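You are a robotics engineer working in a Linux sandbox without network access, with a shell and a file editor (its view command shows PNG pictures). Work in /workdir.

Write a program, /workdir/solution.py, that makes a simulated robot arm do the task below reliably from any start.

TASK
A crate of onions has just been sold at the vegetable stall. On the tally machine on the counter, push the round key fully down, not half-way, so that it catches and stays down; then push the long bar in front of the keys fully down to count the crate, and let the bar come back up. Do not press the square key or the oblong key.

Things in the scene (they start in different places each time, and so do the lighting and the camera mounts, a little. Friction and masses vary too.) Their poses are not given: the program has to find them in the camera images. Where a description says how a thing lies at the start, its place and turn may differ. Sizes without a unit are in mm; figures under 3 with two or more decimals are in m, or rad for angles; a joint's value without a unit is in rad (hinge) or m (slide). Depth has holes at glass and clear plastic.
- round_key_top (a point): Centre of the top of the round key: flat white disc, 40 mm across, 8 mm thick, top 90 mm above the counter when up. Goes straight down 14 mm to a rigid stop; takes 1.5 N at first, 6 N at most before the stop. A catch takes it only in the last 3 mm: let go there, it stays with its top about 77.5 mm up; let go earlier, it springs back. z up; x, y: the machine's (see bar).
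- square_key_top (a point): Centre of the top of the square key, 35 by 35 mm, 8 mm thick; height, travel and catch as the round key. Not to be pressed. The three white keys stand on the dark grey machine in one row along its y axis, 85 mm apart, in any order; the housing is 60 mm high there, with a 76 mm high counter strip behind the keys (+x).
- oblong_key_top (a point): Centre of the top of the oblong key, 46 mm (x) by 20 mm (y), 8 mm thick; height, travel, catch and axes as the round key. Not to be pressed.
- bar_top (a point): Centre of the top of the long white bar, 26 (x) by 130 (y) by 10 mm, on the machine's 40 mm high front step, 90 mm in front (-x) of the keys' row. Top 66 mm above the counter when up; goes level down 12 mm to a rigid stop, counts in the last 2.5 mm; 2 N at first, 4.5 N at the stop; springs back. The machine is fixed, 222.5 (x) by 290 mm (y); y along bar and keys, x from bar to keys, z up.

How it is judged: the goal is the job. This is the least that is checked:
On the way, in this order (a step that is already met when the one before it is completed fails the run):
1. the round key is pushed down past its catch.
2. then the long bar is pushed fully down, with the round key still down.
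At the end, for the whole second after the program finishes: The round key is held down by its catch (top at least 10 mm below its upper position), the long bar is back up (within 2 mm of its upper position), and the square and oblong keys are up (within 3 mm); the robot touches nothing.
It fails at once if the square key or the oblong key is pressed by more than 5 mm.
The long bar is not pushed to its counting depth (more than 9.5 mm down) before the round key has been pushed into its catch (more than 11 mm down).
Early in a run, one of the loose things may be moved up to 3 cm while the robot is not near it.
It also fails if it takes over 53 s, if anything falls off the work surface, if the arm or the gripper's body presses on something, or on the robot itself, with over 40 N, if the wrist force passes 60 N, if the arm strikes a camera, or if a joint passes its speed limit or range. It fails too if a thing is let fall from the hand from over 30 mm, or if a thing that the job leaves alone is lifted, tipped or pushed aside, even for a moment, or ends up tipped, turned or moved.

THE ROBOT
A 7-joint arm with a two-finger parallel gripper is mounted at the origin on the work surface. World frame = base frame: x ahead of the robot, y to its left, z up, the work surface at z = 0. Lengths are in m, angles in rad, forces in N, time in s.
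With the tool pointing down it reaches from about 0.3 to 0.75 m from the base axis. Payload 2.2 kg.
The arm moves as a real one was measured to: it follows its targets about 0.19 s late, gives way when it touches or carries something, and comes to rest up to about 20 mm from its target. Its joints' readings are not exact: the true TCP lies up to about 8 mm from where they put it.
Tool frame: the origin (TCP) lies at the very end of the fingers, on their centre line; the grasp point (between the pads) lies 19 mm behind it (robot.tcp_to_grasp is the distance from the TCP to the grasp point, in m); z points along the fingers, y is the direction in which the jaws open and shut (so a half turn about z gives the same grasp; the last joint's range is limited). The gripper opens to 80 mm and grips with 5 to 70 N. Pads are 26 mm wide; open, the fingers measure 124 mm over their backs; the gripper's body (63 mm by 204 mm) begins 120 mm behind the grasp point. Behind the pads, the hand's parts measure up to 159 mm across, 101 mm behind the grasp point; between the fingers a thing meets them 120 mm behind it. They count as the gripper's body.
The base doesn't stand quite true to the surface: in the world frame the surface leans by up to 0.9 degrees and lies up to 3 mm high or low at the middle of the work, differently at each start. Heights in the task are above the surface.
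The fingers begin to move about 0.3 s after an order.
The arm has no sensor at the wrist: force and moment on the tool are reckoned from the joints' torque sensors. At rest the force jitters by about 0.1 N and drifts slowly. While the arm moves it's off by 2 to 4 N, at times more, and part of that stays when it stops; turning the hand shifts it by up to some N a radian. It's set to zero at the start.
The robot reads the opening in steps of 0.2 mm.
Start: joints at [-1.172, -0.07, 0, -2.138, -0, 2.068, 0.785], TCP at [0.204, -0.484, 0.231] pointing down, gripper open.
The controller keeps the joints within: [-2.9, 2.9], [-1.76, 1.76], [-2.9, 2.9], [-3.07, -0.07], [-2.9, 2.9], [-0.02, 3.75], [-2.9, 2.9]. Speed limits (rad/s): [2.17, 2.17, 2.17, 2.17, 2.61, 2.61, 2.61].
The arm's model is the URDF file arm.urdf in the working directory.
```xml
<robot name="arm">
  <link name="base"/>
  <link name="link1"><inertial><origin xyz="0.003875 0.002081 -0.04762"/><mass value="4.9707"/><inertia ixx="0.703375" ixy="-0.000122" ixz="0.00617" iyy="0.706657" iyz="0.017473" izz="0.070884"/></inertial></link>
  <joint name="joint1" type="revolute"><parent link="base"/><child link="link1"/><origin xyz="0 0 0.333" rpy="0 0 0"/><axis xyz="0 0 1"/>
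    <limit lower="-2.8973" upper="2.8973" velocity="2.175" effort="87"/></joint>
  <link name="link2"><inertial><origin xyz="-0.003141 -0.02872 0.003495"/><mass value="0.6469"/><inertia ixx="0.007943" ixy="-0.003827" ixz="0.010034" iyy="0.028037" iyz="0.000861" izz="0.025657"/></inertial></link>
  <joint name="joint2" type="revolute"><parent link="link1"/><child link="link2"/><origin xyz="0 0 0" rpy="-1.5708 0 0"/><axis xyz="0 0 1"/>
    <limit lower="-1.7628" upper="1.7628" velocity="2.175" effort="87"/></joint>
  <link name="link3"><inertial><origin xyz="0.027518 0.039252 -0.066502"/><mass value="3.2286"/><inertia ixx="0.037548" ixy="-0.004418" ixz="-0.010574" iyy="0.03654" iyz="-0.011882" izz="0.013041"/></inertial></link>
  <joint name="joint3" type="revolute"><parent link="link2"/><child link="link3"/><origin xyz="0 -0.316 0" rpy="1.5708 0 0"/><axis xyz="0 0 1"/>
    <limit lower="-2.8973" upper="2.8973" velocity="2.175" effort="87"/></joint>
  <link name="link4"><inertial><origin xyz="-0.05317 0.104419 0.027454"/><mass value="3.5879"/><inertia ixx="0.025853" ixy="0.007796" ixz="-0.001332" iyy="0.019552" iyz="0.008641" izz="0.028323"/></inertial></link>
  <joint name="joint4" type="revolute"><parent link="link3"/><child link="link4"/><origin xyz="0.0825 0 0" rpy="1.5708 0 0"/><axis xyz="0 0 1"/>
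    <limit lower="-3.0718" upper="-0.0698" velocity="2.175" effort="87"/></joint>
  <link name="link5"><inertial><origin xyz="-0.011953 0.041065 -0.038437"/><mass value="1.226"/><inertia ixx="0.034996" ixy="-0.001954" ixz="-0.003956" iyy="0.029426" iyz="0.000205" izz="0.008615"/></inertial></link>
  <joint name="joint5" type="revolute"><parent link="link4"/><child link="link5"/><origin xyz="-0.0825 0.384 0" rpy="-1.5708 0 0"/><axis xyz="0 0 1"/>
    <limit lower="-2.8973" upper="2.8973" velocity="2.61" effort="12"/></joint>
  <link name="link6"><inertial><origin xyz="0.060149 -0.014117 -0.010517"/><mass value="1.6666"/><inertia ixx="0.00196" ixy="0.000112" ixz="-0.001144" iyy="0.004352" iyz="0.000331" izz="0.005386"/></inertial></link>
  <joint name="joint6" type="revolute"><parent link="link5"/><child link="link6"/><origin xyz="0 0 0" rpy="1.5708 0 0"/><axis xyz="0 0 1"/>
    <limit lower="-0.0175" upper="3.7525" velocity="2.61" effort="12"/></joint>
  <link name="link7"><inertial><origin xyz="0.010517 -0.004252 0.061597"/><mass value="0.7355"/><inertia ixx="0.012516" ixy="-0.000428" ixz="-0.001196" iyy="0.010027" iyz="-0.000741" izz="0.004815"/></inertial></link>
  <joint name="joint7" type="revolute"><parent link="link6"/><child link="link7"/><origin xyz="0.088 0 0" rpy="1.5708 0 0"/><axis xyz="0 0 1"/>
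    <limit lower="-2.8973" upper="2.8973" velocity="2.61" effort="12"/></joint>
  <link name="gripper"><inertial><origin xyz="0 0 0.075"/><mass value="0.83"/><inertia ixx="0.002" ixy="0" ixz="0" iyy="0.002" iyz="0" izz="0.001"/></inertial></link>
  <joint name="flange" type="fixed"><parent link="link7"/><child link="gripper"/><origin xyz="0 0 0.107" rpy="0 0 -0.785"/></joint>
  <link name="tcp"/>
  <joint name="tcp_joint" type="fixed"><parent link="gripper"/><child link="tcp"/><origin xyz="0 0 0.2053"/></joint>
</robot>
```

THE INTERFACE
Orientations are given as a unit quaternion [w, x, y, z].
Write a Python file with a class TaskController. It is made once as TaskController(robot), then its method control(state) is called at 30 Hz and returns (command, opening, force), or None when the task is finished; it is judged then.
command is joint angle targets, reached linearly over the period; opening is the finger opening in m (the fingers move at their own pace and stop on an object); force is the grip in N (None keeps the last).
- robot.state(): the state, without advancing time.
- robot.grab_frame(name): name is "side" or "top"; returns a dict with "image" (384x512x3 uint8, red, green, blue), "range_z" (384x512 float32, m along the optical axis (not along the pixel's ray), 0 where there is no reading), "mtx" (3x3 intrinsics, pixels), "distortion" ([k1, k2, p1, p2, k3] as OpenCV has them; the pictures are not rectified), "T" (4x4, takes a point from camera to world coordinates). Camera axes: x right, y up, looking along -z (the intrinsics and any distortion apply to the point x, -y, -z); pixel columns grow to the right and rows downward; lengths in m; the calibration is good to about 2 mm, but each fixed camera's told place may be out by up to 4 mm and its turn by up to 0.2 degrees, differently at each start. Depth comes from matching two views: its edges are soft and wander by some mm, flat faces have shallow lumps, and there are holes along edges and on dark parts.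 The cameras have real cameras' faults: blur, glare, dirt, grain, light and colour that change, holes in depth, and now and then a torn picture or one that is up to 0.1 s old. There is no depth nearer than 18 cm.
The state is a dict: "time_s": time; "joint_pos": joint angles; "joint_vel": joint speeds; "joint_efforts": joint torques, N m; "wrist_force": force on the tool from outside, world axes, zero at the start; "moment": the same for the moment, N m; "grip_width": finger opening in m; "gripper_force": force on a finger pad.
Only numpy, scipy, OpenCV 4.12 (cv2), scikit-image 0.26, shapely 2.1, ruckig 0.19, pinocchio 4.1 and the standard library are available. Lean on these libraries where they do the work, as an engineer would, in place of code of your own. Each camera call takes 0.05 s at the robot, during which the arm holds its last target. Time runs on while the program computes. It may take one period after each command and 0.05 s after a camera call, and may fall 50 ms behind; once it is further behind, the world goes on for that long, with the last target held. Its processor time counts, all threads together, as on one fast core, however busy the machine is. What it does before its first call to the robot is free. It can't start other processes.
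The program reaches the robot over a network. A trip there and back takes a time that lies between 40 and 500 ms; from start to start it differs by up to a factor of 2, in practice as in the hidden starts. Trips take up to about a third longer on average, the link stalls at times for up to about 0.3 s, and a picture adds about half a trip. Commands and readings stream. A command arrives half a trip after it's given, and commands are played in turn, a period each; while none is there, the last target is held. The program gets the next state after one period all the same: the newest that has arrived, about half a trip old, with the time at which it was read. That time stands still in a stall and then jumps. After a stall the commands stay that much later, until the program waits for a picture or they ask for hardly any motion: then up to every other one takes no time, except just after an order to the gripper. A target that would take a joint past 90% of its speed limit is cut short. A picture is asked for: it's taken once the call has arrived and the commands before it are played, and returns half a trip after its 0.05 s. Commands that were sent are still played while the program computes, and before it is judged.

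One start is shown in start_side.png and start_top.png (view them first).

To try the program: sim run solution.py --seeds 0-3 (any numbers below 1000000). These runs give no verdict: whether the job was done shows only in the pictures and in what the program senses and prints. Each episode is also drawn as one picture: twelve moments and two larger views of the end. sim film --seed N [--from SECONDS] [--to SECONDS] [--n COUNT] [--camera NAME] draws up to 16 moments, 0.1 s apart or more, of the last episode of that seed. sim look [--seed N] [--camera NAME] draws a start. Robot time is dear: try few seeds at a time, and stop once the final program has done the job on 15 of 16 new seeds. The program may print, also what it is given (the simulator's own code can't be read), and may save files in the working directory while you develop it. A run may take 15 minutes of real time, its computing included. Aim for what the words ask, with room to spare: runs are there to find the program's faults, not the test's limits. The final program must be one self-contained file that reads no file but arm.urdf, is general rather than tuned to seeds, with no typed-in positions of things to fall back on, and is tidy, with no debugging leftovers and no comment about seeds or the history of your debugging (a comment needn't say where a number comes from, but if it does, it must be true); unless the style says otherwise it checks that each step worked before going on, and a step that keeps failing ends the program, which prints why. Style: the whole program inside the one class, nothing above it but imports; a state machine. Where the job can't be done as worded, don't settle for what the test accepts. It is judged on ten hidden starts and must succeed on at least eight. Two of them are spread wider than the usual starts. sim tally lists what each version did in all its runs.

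View /workdir/start_side.png

View /workdir/start_top.png

```bash
cd /workdir; ls -la; sim --help; sim run --help; sim look --help; sim film --help; nproc; python -V
```

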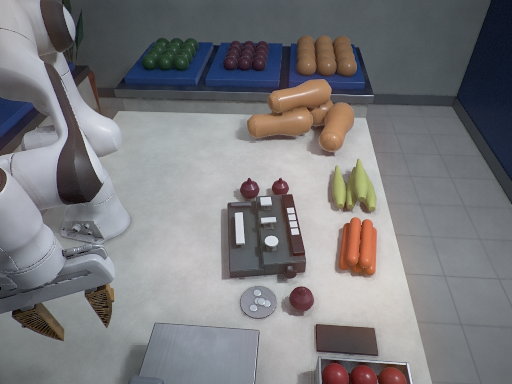

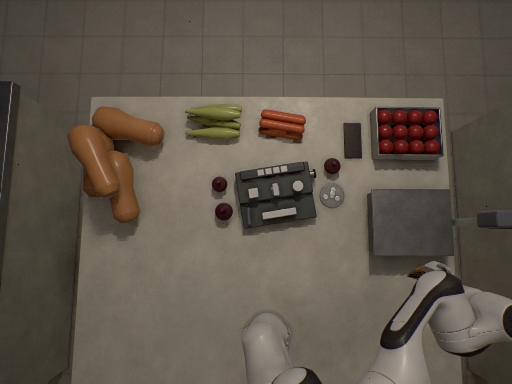

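```text
total 500
drwxr-xr-x  3 agent agent   4096 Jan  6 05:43 .
drwxr-xr-x 23 root  root    4096 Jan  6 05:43 ..
-rw-r--r--  1 agent agent   3568 Jan  1  1970 arm.urdf
drwxr-xr-x  2 agent agent   4096 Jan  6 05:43 pics
-rw-r--r--  1 agent agent 252146 Jan  1  1970 start_side.png
-rw-r--r--  1 agent agent 240987 Jan  1  1970 start_top.png
usage: sim [-h] {run,look,film,tally} ...

positional arguments:
  {run,look,film,tally}

options:
  -h, --help            show this help message and exit
usage: sim run [-h] [--seeds SEEDS] [--film] program

positional arguments:
  program

options:
  -h, --help     show this help message and exit
  --seeds SEEDS
  --film
usage: sim look [-h] [--seed SEED] [--camera CAMERA]

options:
  -h, --help       show this help message and exit
  --seed SEED
  --camera CAMERA
usage: sim film [-h] [--seed SEED] [--from START] [--to STOP] [--n N]
                [--camera CAMERA]

options:
  -h, --help       show this help message and exit
  --seed SEED
  --from START
  --to STOP
  --n N
  --camera CAMERA
4
Python 3.13.15
```

```bash
cd /workdir; mkdir -p data; cat > grab.py <<'E'
import numpy as np, pickle, time, os
class TaskController:
    def __init__(s, robot):
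        s.r=robot; s.n=0
    def control(s, st):
        fr=[]
        for i in range(3):
            for c in ("top","side"):
                f=s.r.grab_frame(c); fr.append((c,f)); print(c, s.r.state()["time_s"], end='; ')
        k=len(os.listdir('/workdir/data'))
        pickle.dump(fr,open(f'/workdir/data/f{time.time_ns()}.pkl','wb'))
        for c,f in fr[:2]: print(c,f.keys(),f['mtx'],f['distortion'],f['T'])
        print(st, dir(s.r))
        return None
E
sim run grab.py --seeds 0-1; ls -la data pics; sim look --seed 2; sim tally
```

```text
seed 0: ran (3.6 s)
  peaks (forces smoothed over 0.04 s; joint_speed as a share of its limit): {'wrist_N': 0.05, 'joint_speed': 0.0}
  printed:
    top 0.2667; side 0.675; top 1.025; side 1.4333; top 1.7583; side 2.2; top dict_keys(['image', 'range_z', 'mtx', 'distortion', 'T']) [[313.576   0.    259.348]
     [  0.    313.208 194.332]
     [  0.      0.      1.   ]] [-5.293e-02  5.821e-02  7.000e-05  2.400e-04 -1.911e-02] [[-0.00591392  0.99262995 -0.12104054  0.37431585]
     [-0.99996327 -0.00662116 -0.00544161  0.01331905]
     [-0.00620293  0.12100391  0.99263265  1.24837294]
     [ 0.          0.          0.          1.        ]]
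    side dict_keys(['image', 'range_z', 'mtx', 'distortion', 'T']) [[369.616        0.         258.42266667]
     [  0.         369.728      193.20133333]
     [  0.           0.           1.        ]] [ 5.900e-03 -4.444e-02 -1.500e-04 -7.000e-05  3.001e-02] [[ 0.9951469  -0.07164872  0.06744708  0.59172026]
     [ 0.09805433  0.66461176 -0.74072705 -0.8205448 ]
     [ 0.00824602  0.74374571  0.6684118   0.87615397]
     [ 0.          0.          0.          1.        ]]
    {'time_s': 0.0, 'joint_pos': array([-1.17200120e+00, -6.57022586e-02,  2.73890493e-06, -2.14349117e+00,
            2.17784301e-08,  2.06765221e+00,  7.85002575e-01]), 'joint_vel': array([-9.91776357e-04, -3.51484281e-04, -7.95009945e-04, -4.72592663e-04,
            9.43946953e-05,  1.62970076e-03,  6.11478884e-04]), 'joint_efforts': array([ -0.09171754, -28.92608819,  -0.14547533,  23.89076015,
             0.56605701,   2.75359786,   0.06762359]), 'wrist_force': array([0., 0., 0.]), 'moment': array([-0.00270068, -0.0017469 , -0.00406226]), 'gripper_force': 0.0, 'grip_width': 0.08043} ['PlanningError', '__class__', '__delattr__', '__dict__', '__dir__', '__doc__', '__eq__', '__format__', '__ge__', '__getattribute__', '__getstate__', '__gt__', '__hash__', '__init__', '__init_subclass__', '__le__', '__lt__', '__module__', '__ne__', '__new__', '__reduce__', '__reduce_ex__', '__repr__', '__setattr__', '__sizeof__', '__str__', '__subclasshook__', '__weakref__', 'grab_frame', 'state', 'tcp_to_grasp']
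seed 1: ran (4.09 s)
  peaks (forces smoothed over 0.04 s; joint_speed as a share of its limit): {'wrist_N': 0.06, 'joint_speed': 0.0}
  printed:
    top 0.325; side 0.7917; top 1.2417; side 1.6917; top 2.1917; side 2.65; top dict_keys(['image', 'range_z', 'mtx', 'distortion', 'T']) [[313.576   0.    259.348]
     [  0.    313.208 194.332]
     [  0.      0.      1.   ]] [-5.293e-02  5.821e-02  7.000e-05  2.400e-04 -1.911e-02] [[-2.01183435e-02  9.92817656e-01 -1.17933682e-01  3.74731322e-01]
     [-9.99797163e-01 -2.00888898e-02  1.43859001e-03  3.46034307e-02]
     [-9.40899179e-04  1.17938703e-01  9.93020431e-01  1.27001734e+00]
     [ 0.00000000e+00  0.00000000e+00  0.00000000e+00  1.00000000e+00]]
    side dict_keys(['image', 'range_z', 'mtx', 'distortion', 'T']) [[369.616        0.         258.42266667]
     [  0.         369.728      193.20133333]
     [  0.           0.           1.        ]] [ 5.900e-03 -4.444e-02 -1.500e-04 -7.000e-05  3.001e-02] [[ 0.99665399 -0.02707625  0.0771213   0.60211792]
     [ 0.07479333  0.68266333 -0.72689527 -0.79792763]
     [-0.03296628  0.73023124  0.68240425  0.89418599]
     [ 0.          0.          0.          1.        ]]
    {'time_s': 0.0, 'joint_pos': array([-1.17199971e+00, -6.57138504e-02,  3.36550872e-07, -2.14350150e+00,
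            4.46339703e-07,  2.06765433e+00,  7.84999161e-01]), 'joint_vel': array([-0.00069059,  0.00042846,  0.00133697,  0.00101998,  0.00069729,
            0.00072335,  0.00044121]), 'joint_efforts': array([  0.32785763, -29.01400818,   0.29713908,  23.87185977,
             0.58087393,   2.7470967 ,   0.06651036]), 'wrist_force': array([0., 0., 0.]), 'moment': array([ 0.00400868, -0.00917166,  0.00271353]), 'gripper_force': 0.0, 'grip_width': 0.08043} ['PlanningError', '__class__', '__delattr__', '__dict__', '__dir__', '__doc__', '__eq__', '__format__', '__ge__', '__getattribute__', '__getstate__', '__gt__', '__hash__', '__init__', '__init_subclass__', '__le__', '__lt__', '__module__', '__ne__', '__new__', '__reduce__', '__reduce_ex__', '__repr__', '__setattr__', '__sizeof__', '__str__', '__subclasshook__', '__weakref__', 'grab_frame', 'state', 'tcp_to_grasp']
2 run
data:
total 16144
drwxr-xr-x 2 agent agent    4096 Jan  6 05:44 .
drwxr-xr-x 4 agent agent    4096 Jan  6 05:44 ..
-rw-r--r-- 1 agent agent 8260444 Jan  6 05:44 f1799214246264396601.pkl
-rw-r--r-- 1 agent agent 8260444 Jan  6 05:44 f1799214246527722565.pkl

pics:
total 8
drwxr-xr-x 2 agent agent 4096 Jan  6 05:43 .
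drwxr-xr-x 4 agent agent 4096 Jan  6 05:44 ..
picture: /workdir/pics/look_1.png
version 1, grab.py: 2 runs, on seeds 0-1; peak wrist force 0 N, highest fall 0 mm, largest shift of a thing to be left alone 0 mm
The program as it stands hasn't run.
```

```bash
cd /workdir; cat > v.py <<'E'
import pickle,glob,numpy as np,cv2
rows=[]
for p in sorted(glob.glob('data/f*.pkl'))[:2]:
    fr=pickle.load(open(p,'rb'))
    row=[]
    for c,f in fr[:2]:
        h,w=f['range_z'].shape
        uv=np.stack(np.meshgrid(np.arange(w),np.arange(h)),-1).astype(np.float32).reshape(-1,1,2)
        n=cv2.undistortPoints(uv,f['mtx'],f['distortion']).reshape(h,w,2)
        d=f['range_z']
        P=np.stack([n[...,0]*d,-n[...,1]*d,-d],-1)@f['T'][:3,:3].T+f['T'][:3,3]
        z=cv2.applyColorMap(np.clip((P[...,2]+.01)/.12*255,0,255).astype(np.uint8),cv2.COLORMAP_TURBO); z[d==0]=0
        sl=(slice(130,260),slice(205,335)) if c=='top' else (slice(170,300),slice(200,330))
        row+= [cv2.resize(f['image'][sl][...,::-1],None,fx=3.8,fy=3.8,interpolation=cv2.INTER_CUBIC),cv2.resize(z[sl],None,fx=3.8,fy=3.8,interpolation=cv2.INTER_NEAREST)]
    rows.append(np.hstack(row))
cv2.imwrite('v.png',np.vstack(rows))
E
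python v.py
```

View /workdir/v.png

View /workdir/pics/look_1.png

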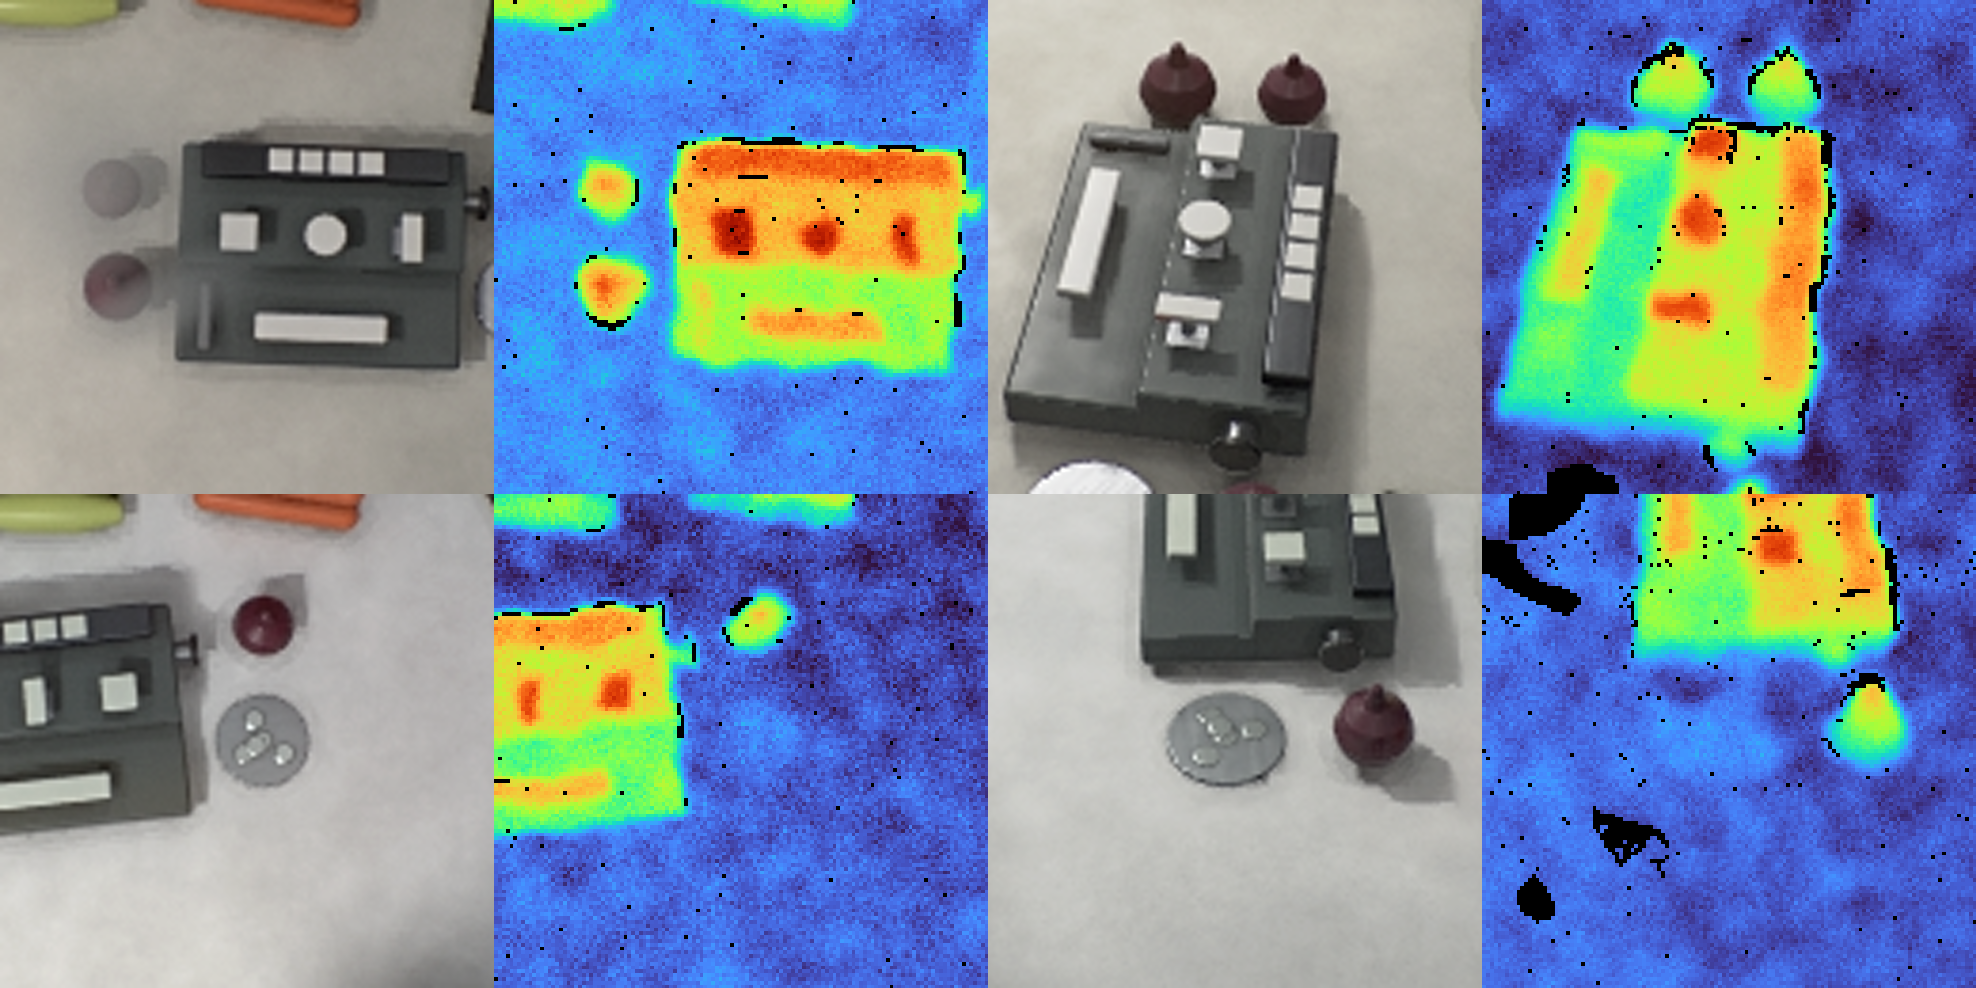

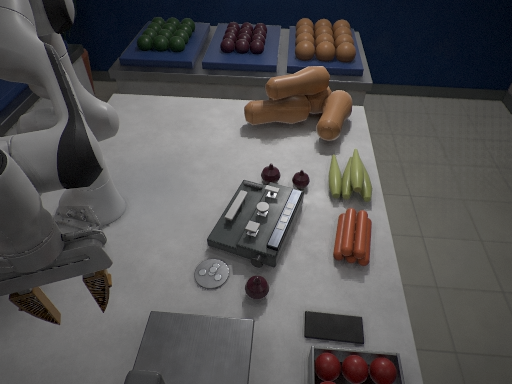

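```bash
cd /workdir; cat > grab.py <<'E'
import pickle, time
class TaskController:
    def __init__(s, robot):
        s.r=robot
    def control(s, st):
        fr=[(c,s.r.grab_frame(c)) for c in ("top","side")]
        pickle.dump(fr,open(f'/workdir/data/f{time.time_ns()}.pkl','wb'))
        return None
E
sim run grab.py --seeds 2-15 | grep seed; cat > v.py <<'E'
import pickle,glob,numpy as np,cv2
def ortho(f,z,x0=.3,x1=.85,y0=-.35,y1=.35,res=.002):
    X,Y=np.meshgrid(np.arange(x1,x0,-res),np.arange(y1,y0,-res),indexing='ij')
    P=np.stack([X,Y,np.full_like(X,z)],-1).reshape(-1,3)
    c=(P-f['T'][:3,3])@f['T'][:3,:3]*[1,-1,-1]
    uv=cv2.projectPoints(c,np.zeros(3),np.zeros(3),f['mtx'],f['distortion'])[0].reshape(*X.shape,2).astype(np.float32)
    return cv2.remap(f['image'][...,::-1].copy(),uv,None,cv2.INTER_CUBIC)
t=[]
for p in sorted(glob.glob('data/f*.pkl')):
    fr=pickle.load(open(p,'rb'))
    t.append(np.hstack([ortho(f,.09) for c,f in fr[:2]]))
t+=[t[0]*0]*2
cv2.imwrite('v.png',np.vstack([np.hstack(t[i:i+3]) for i in range(0,18,3)]))
f=fr[0][1]
h,w=f['range_z'].shape
uv=np.stack(np.meshgrid(np.arange(w),np.arange(h)),-1).astype(np.float32).reshape(-1,1,2)
n=cv2.undistortPoints(uv,f['mtx'],f['distortion']).reshape(h,w,2)
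d=f['range_z']
P=np.stack([n[...,0]*d,-n[...,1]*d,-d],-1)@f['T'][:3,:3].T+f['T'][:3,3]
z=cv2.applyColorMap(np.clip((P[...,2]+.01)/.4*255,0,255).astype(np.uint8),cv2.COLORMAP_TURBO); z[d==0]=0
cv2.imwrite('w.png',np.hstack([f['image'][...,::-1],z]))
for v,u in [(220,410),(218,490),(130,400),(150,90),(218,505)]: print(P[v,u])
E
python v.py
```

View /workdir/v.png

View /workdir/w.png

```text
seed 2: ran (1.98 s)
seed 3: ran (2.3 s)
seed 4: ran (2.07 s)
seed 5: ran (2.23 s)
seed 6: ran (2.01 s)
seed 7: ran (2.42 s)
seed 8: ran (2.12 s)
seed 9: ran (2.09 s)
seed 10: ran (2.27 s)
seed 11: ran (2.13 s)
seed 12: ran (2.19 s)
seed 13: ran (2.02 s)
seed 14: ran (2.26 s)
seed 15: ran (2.1 s)
[ 0.41152211 -0.52266538  0.09068469]
[ 0.40901715 -0.63038592  0.36024206]
[ 0.76984283 -0.51024739  0.06385856]
[0.63405617 0.63980616 0.21670065]
[ 0.40781194 -0.64692767  0.39493431]
```

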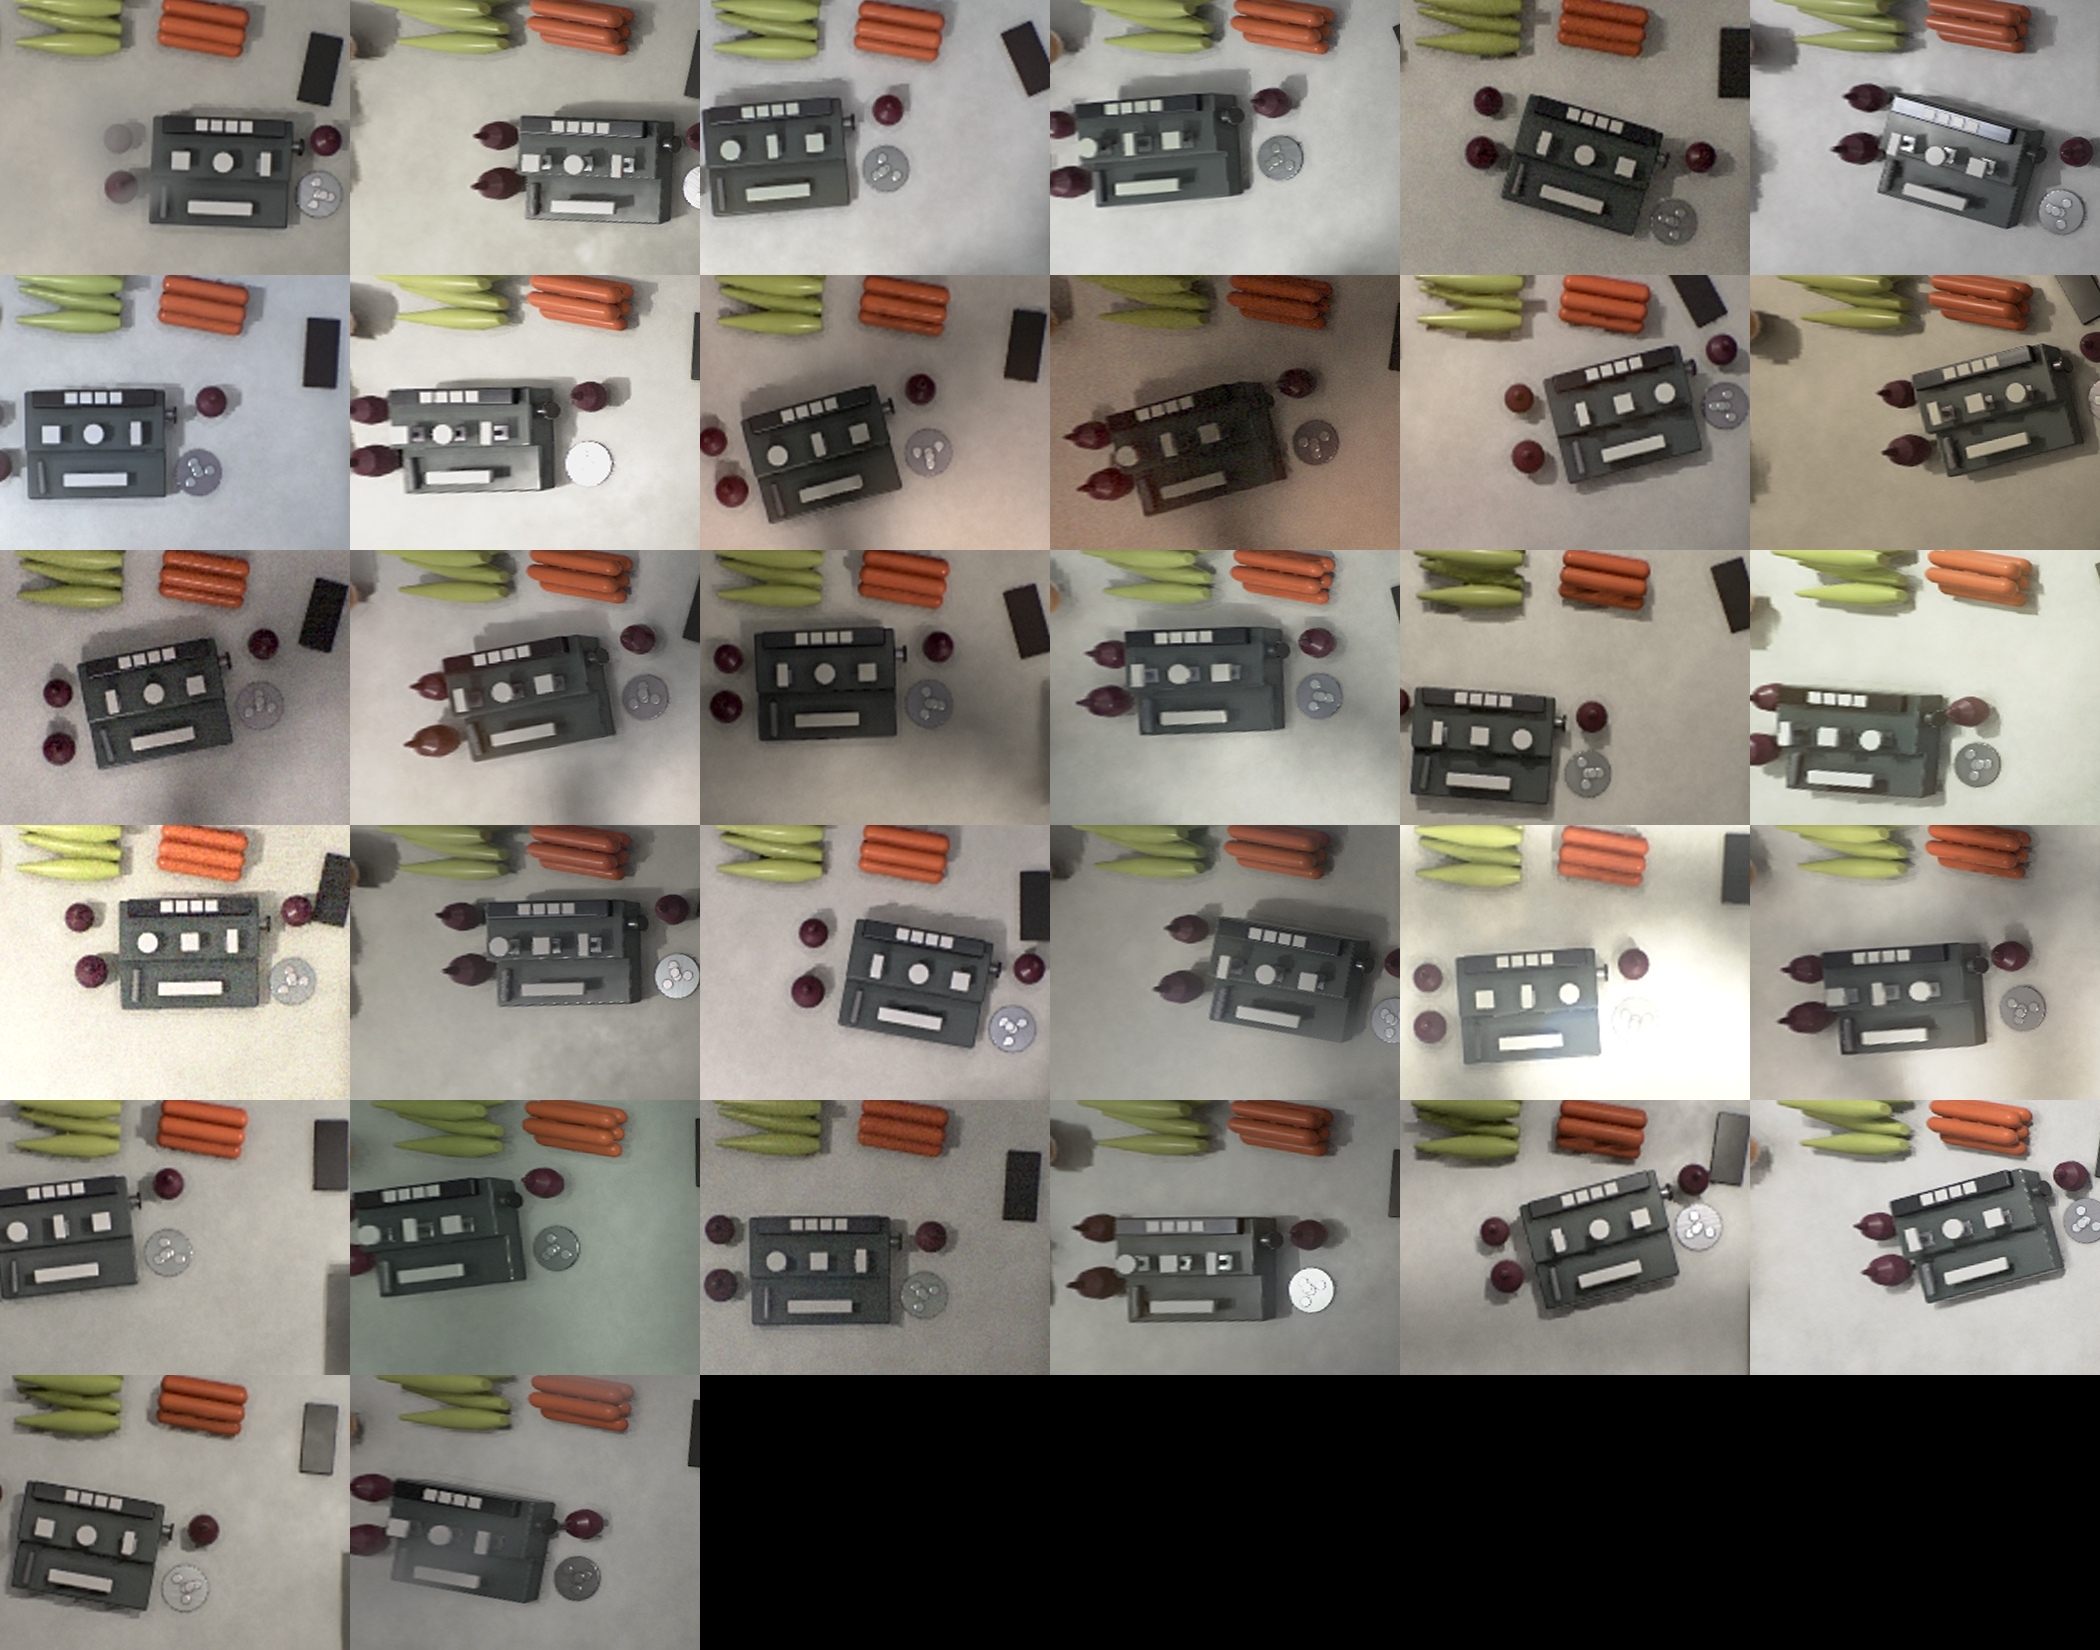

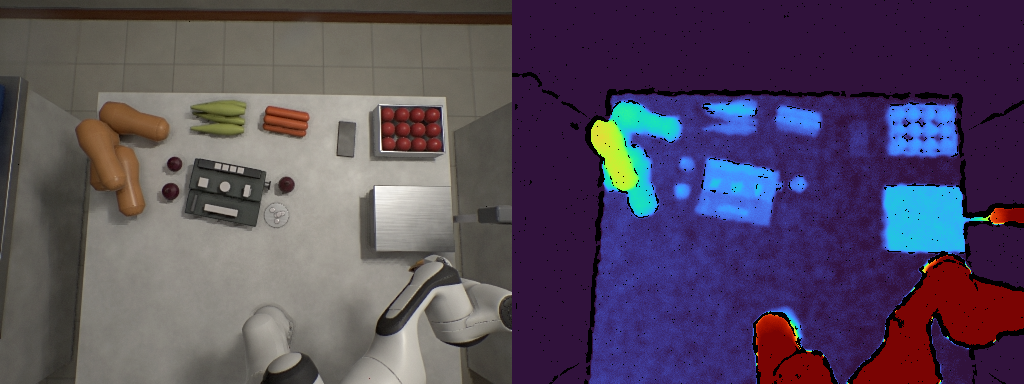

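```bash
cd /workdir; cat > per.py <<'E'
import itertools
import cv2, numpy as np
from scipy.optimize import minimize
from scipy.ndimage import map_coordinates
from scipy.special import expit
class P:
    KEY_TOP=.09; BAR_TOP=.066; KEY_PITCH=.085; BAR_TO_KEYS=.09
    HALF={"square":(.0175,.0175),"oblong":(.023,.010),"bar":(.013,.065),"round":(.02,.02)}
    def shade(s,f):
        return np.log(f["image"].astype(np.float32).mean(2)+10)
    def project(s,f,pts):
        c=(pts-f["T"][:3,3])@f["T"][:3,:3]*[1,-1,-1]
        return cv2.projectPoints(c.reshape(-1,3),np.zeros(3),np.zeros(3),f["mtx"],f["distortion"])[0].reshape(*pts.shape[:-1],2)
    def sample(s,f,pts):
        uv=s.project(f,pts)
        return map_coordinates(f["shade"],[uv[...,1],uv[...,0]],order=1,mode="nearest")
    def inside(s,shape,x,y):
        hx,hy=s.HALF[shape]
        return hx-np.hypot(x,y) if shape=="round" else np.minimum(hx-abs(x),hy-abs(y))
    def coarse(s,f):
        res=.004
        X,Y=np.meshgrid(np.arange(.1,.95,res),np.arange(-.65,.65,res),indexing="ij")
        plan=s.sample(f,np.dstack([X,Y,np.full_like(X,.08)]))
        plan=plan-cv2.GaussianBlur(plan,(0,0),6)
        g=np.arange(-36,37)*res; u,v=np.meshgrid(g,g,indexing="ij")
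        best=[]
        for yaw in np.radians(np.arange(-180,180,5)):
            x=np.cos(yaw)*u+np.sin(yaw)*v; y=-np.sin(yaw)*u+np.cos(yaw)*v
            d=np.max([s.inside("bar",x+.09,y)]+[s.inside("square",x,y-k*.085) for k in(-1,0,1)],0)
            w=(d>0)/np.sum(d>0); ring=(d<-.006)&(d>-.022); w=w-ring/ring.sum()
            r=cv2.filter2D(np.clip(plan,-.3,.3),-1,w.astype(np.float32))
            i=np.unravel_index(r.argmax(),r.shape)
            best.append((r[i],X[i],Y[i],yaw))
        best.sort(reverse=True)
        other=[b[0] for b in best if np.hypot(b[1]-best[0][1],b[2]-best[0][2])>.03][0]
        return np.array(best[0][1:]),best[0][0],other
    def patch(s,hx,hy):
        return np.stack(np.meshgrid(np.arange(-hx,hx+1e-6,.002),np.arange(-hy,hy+1e-6,.002)),-1).reshape(-1,2)
    def place(s,pose,xy,z):
        c,n=np.cos(pose[2]),np.sin(pose[2])
        return np.column_stack([xy@[[c,n],[-n,c]]+pose[:2],np.full(len(xy),z)])
    def match(s,f,pose,shape,at,z):
        g=s.patch(.022,.074) if shape=="bar" else s.patch(.03,.026)
        t=expit(s.inside(shape,*g.T)/.0012)
        return np.corrcoef(t,s.sample(f,s.place(pose,g+at,z)))[0,1]
    def score(s,f,pose,order):
        return [s.match(f,pose,"bar",(-.09,0),.066)]+[s.match(f,pose,o,(0,(k-1)*.085),.09) for k,o in enumerate(order)]
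    def refine(s,f,pose,order):
        sc=np.array([.001,.001,.01])
        r=minimize(lambda d:-np.mean(s.score(f,pose+d*sc,order)),np.zeros(3),method="Nelder-Mead",options=dict(initial_simplex=np.vstack([np.zeros(3),4*np.eye(3)]),xatol=.2,fatol=1e-3))
        return pose+r.x*sc
if __name__=="__main__":
    import pickle,glob,time
    np.set_printoptions(precision=3,suppress=True,linewidth=200)
    s=P()
    for p in sorted(glob.glob('data/f*.pkl')):
        fr=[f for c,f in pickle.load(open(p,'rb'))[:2]]
        for f in fr: f["shade"]=s.shade(f)
        t=time.time()
        pose,a,b=s.coarse(fr[0]); t1=time.time()-t
        pose=s.refine(fr[0],pose,["square"]*3)
        perms=list(itertools.permutations(["round","square","oblong"]))
        sc=np.array([sum(s.score(fr[0],pose,o)) for o in perms]); o=perms[sc.argmax()]
        pt=s.refine(fr[0],pose,o); ps=s.refine(fr[1],pt,o)
        sc2=np.array([sum(s.score(fr[1],ps,o)) for o in perms])
        print(f"{a:.2f} {b:.2f}",pt,(ps-pt)*[1e3,1e3,57],[x[0] for x in o],f"{np.diff(np.sort(sc))[-1]:.2f} {sc2[sc.argmax()]-np.delete(sc2,sc.argmax()).max():.2f}",np.array(s.score(fr[0],pt,o)),np.array(s.score(fr[1],ps,o)),f"{t1:.2f} {time.time()-t:.2f}")
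E
OMP_NUM_THREADS=1 python per.py
```

```text
0.41 0.29 [ 0.526 -0.095 -0.043] [-4.641 -1.157 -0.043] ['o', 'r', 's'] 0.11 0.09 [0.984 0.921 0.968 0.932] [0.837 0.82  0.926 0.88 ] 0.24 0.46
0.40 0.23 [0.557 0.206 0.085] [  4.777 -12.956   0.06 ] ['s', 'o', 'r'] 0.10 0.06 [0.96  0.959 0.943 0.953] [0.954 0.963 0.923 0.663] 0.22 0.41
0.41 0.28 [ 0.541 -0.018 -0.288] [-0.743 -0.475  0.558] ['s', 'r', 'o'] 0.11 0.09 [0.969 0.962 0.947 0.928] [0.909 0.883 0.794 0.631] 0.22 0.41
0.40 0.25 [0.532 0.165 0.012] [-0.3    0.545 -0.231] ['o', 'r', 's'] 0.10 0.08 [0.978 0.921 0.967 0.966] [0.851 0.807 0.913 0.685] 0.20 0.36
0.42 0.24 [0.511 0.114 0.267] [-0.486  1.029  0.156] ['s', 'o', 'r'] 0.11 0.08 [0.957 0.975 0.966 0.955] [0.943 0.929 0.932 0.836] 0.20 0.37
0.38 0.28 [ 0.595 -0.096  0.251] [ 0.828 -3.107  0.155] ['r', 's', 'o'] 0.09 0.10 [0.956 0.965 0.956 0.935] [0.942 0.894 0.936 0.893] 0.21 0.38
0.41 0.25 [0.563 0.043 0.199] [ 3.289  3.496 -0.487] ['s', 'r', 'o'] 0.11 0.10 [0.956 0.964 0.95  0.923] [0.958 0.975 0.957 0.877] 0.20 0.38
0.41 0.33 [0.603 0.101 0.032] [-0.899 -7.992  0.245] ['s', 'r', 'o'] 0.12 0.10 [0.963 0.974 0.973 0.942] [0.959 0.944 0.953 0.843] 0.21 0.39
0.38 0.26 [ 0.48   0.191 -0.08 ] [-1.906  4.19   0.451] ['r', 's', 'o'] 0.10 0.07 [0.954 0.952 0.94  0.929] [0.959 0.946 0.95  0.709] 0.20 0.37
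0.40 0.30 [ 0.617 -0.029  0.019] [-8.191 -2.572 -0.428] ['o', 's', 'r'] 0.10 0.10 [0.979 0.939 0.97  0.963] [0.898 0.857 0.91  0.876] 0.20 0.38
0.42 0.25 [ 0.553 -0.086 -0.179] [-1.511  6.69   0.167] ['s', 'r', 'o'] 0.10 0.09 [0.947 0.954 0.961 0.963] [0.935 0.95  0.968 0.966] 0.21 0.40
0.35 0.19 [0.507 0.096 0.068] [ 5.161 -2.288  0.037] ['r', 'o', 's'] 0.11 0.07 [0.937 0.941 0.947 0.989] [0.954 0.945 0.902 0.822] 0.21 0.39
0.38 0.23 [0.598 0.231 0.12 ] [-6.649 -0.804  0.49 ] ['s', 'o', 'r'] 0.08 0.06 [0.981 0.966 0.911 0.968] [0.972 0.939 0.915 0.813] 0.21 0.42
0.41 0.22 [0.529 0.114 0.009] [-5.498 -0.098 -0.099] ['o', 's', 'r'] 0.10 0.10 [0.969 0.938 0.968 0.975] [0.963 0.724 0.914 0.787] 0.22 0.41
0.37 0.24 [ 0.593 -0.049  0.26 ] [ 0.713 -6.932  0.436] ['s', 'r', 'o'] 0.10 0.09 [0.908 0.907 0.922 0.904] [0.928 0.904 0.94  0.917] 0.22 0.41
0.37 0.24 [ 0.531  0.177 -0.178] [-0.241 -6.057  0.219] ['o', 'r', 's'] 0.08 0.07 [0.916 0.896 0.917 0.941] [0.892 0.942 0.918 0.83 ] 0.21 0.39
```

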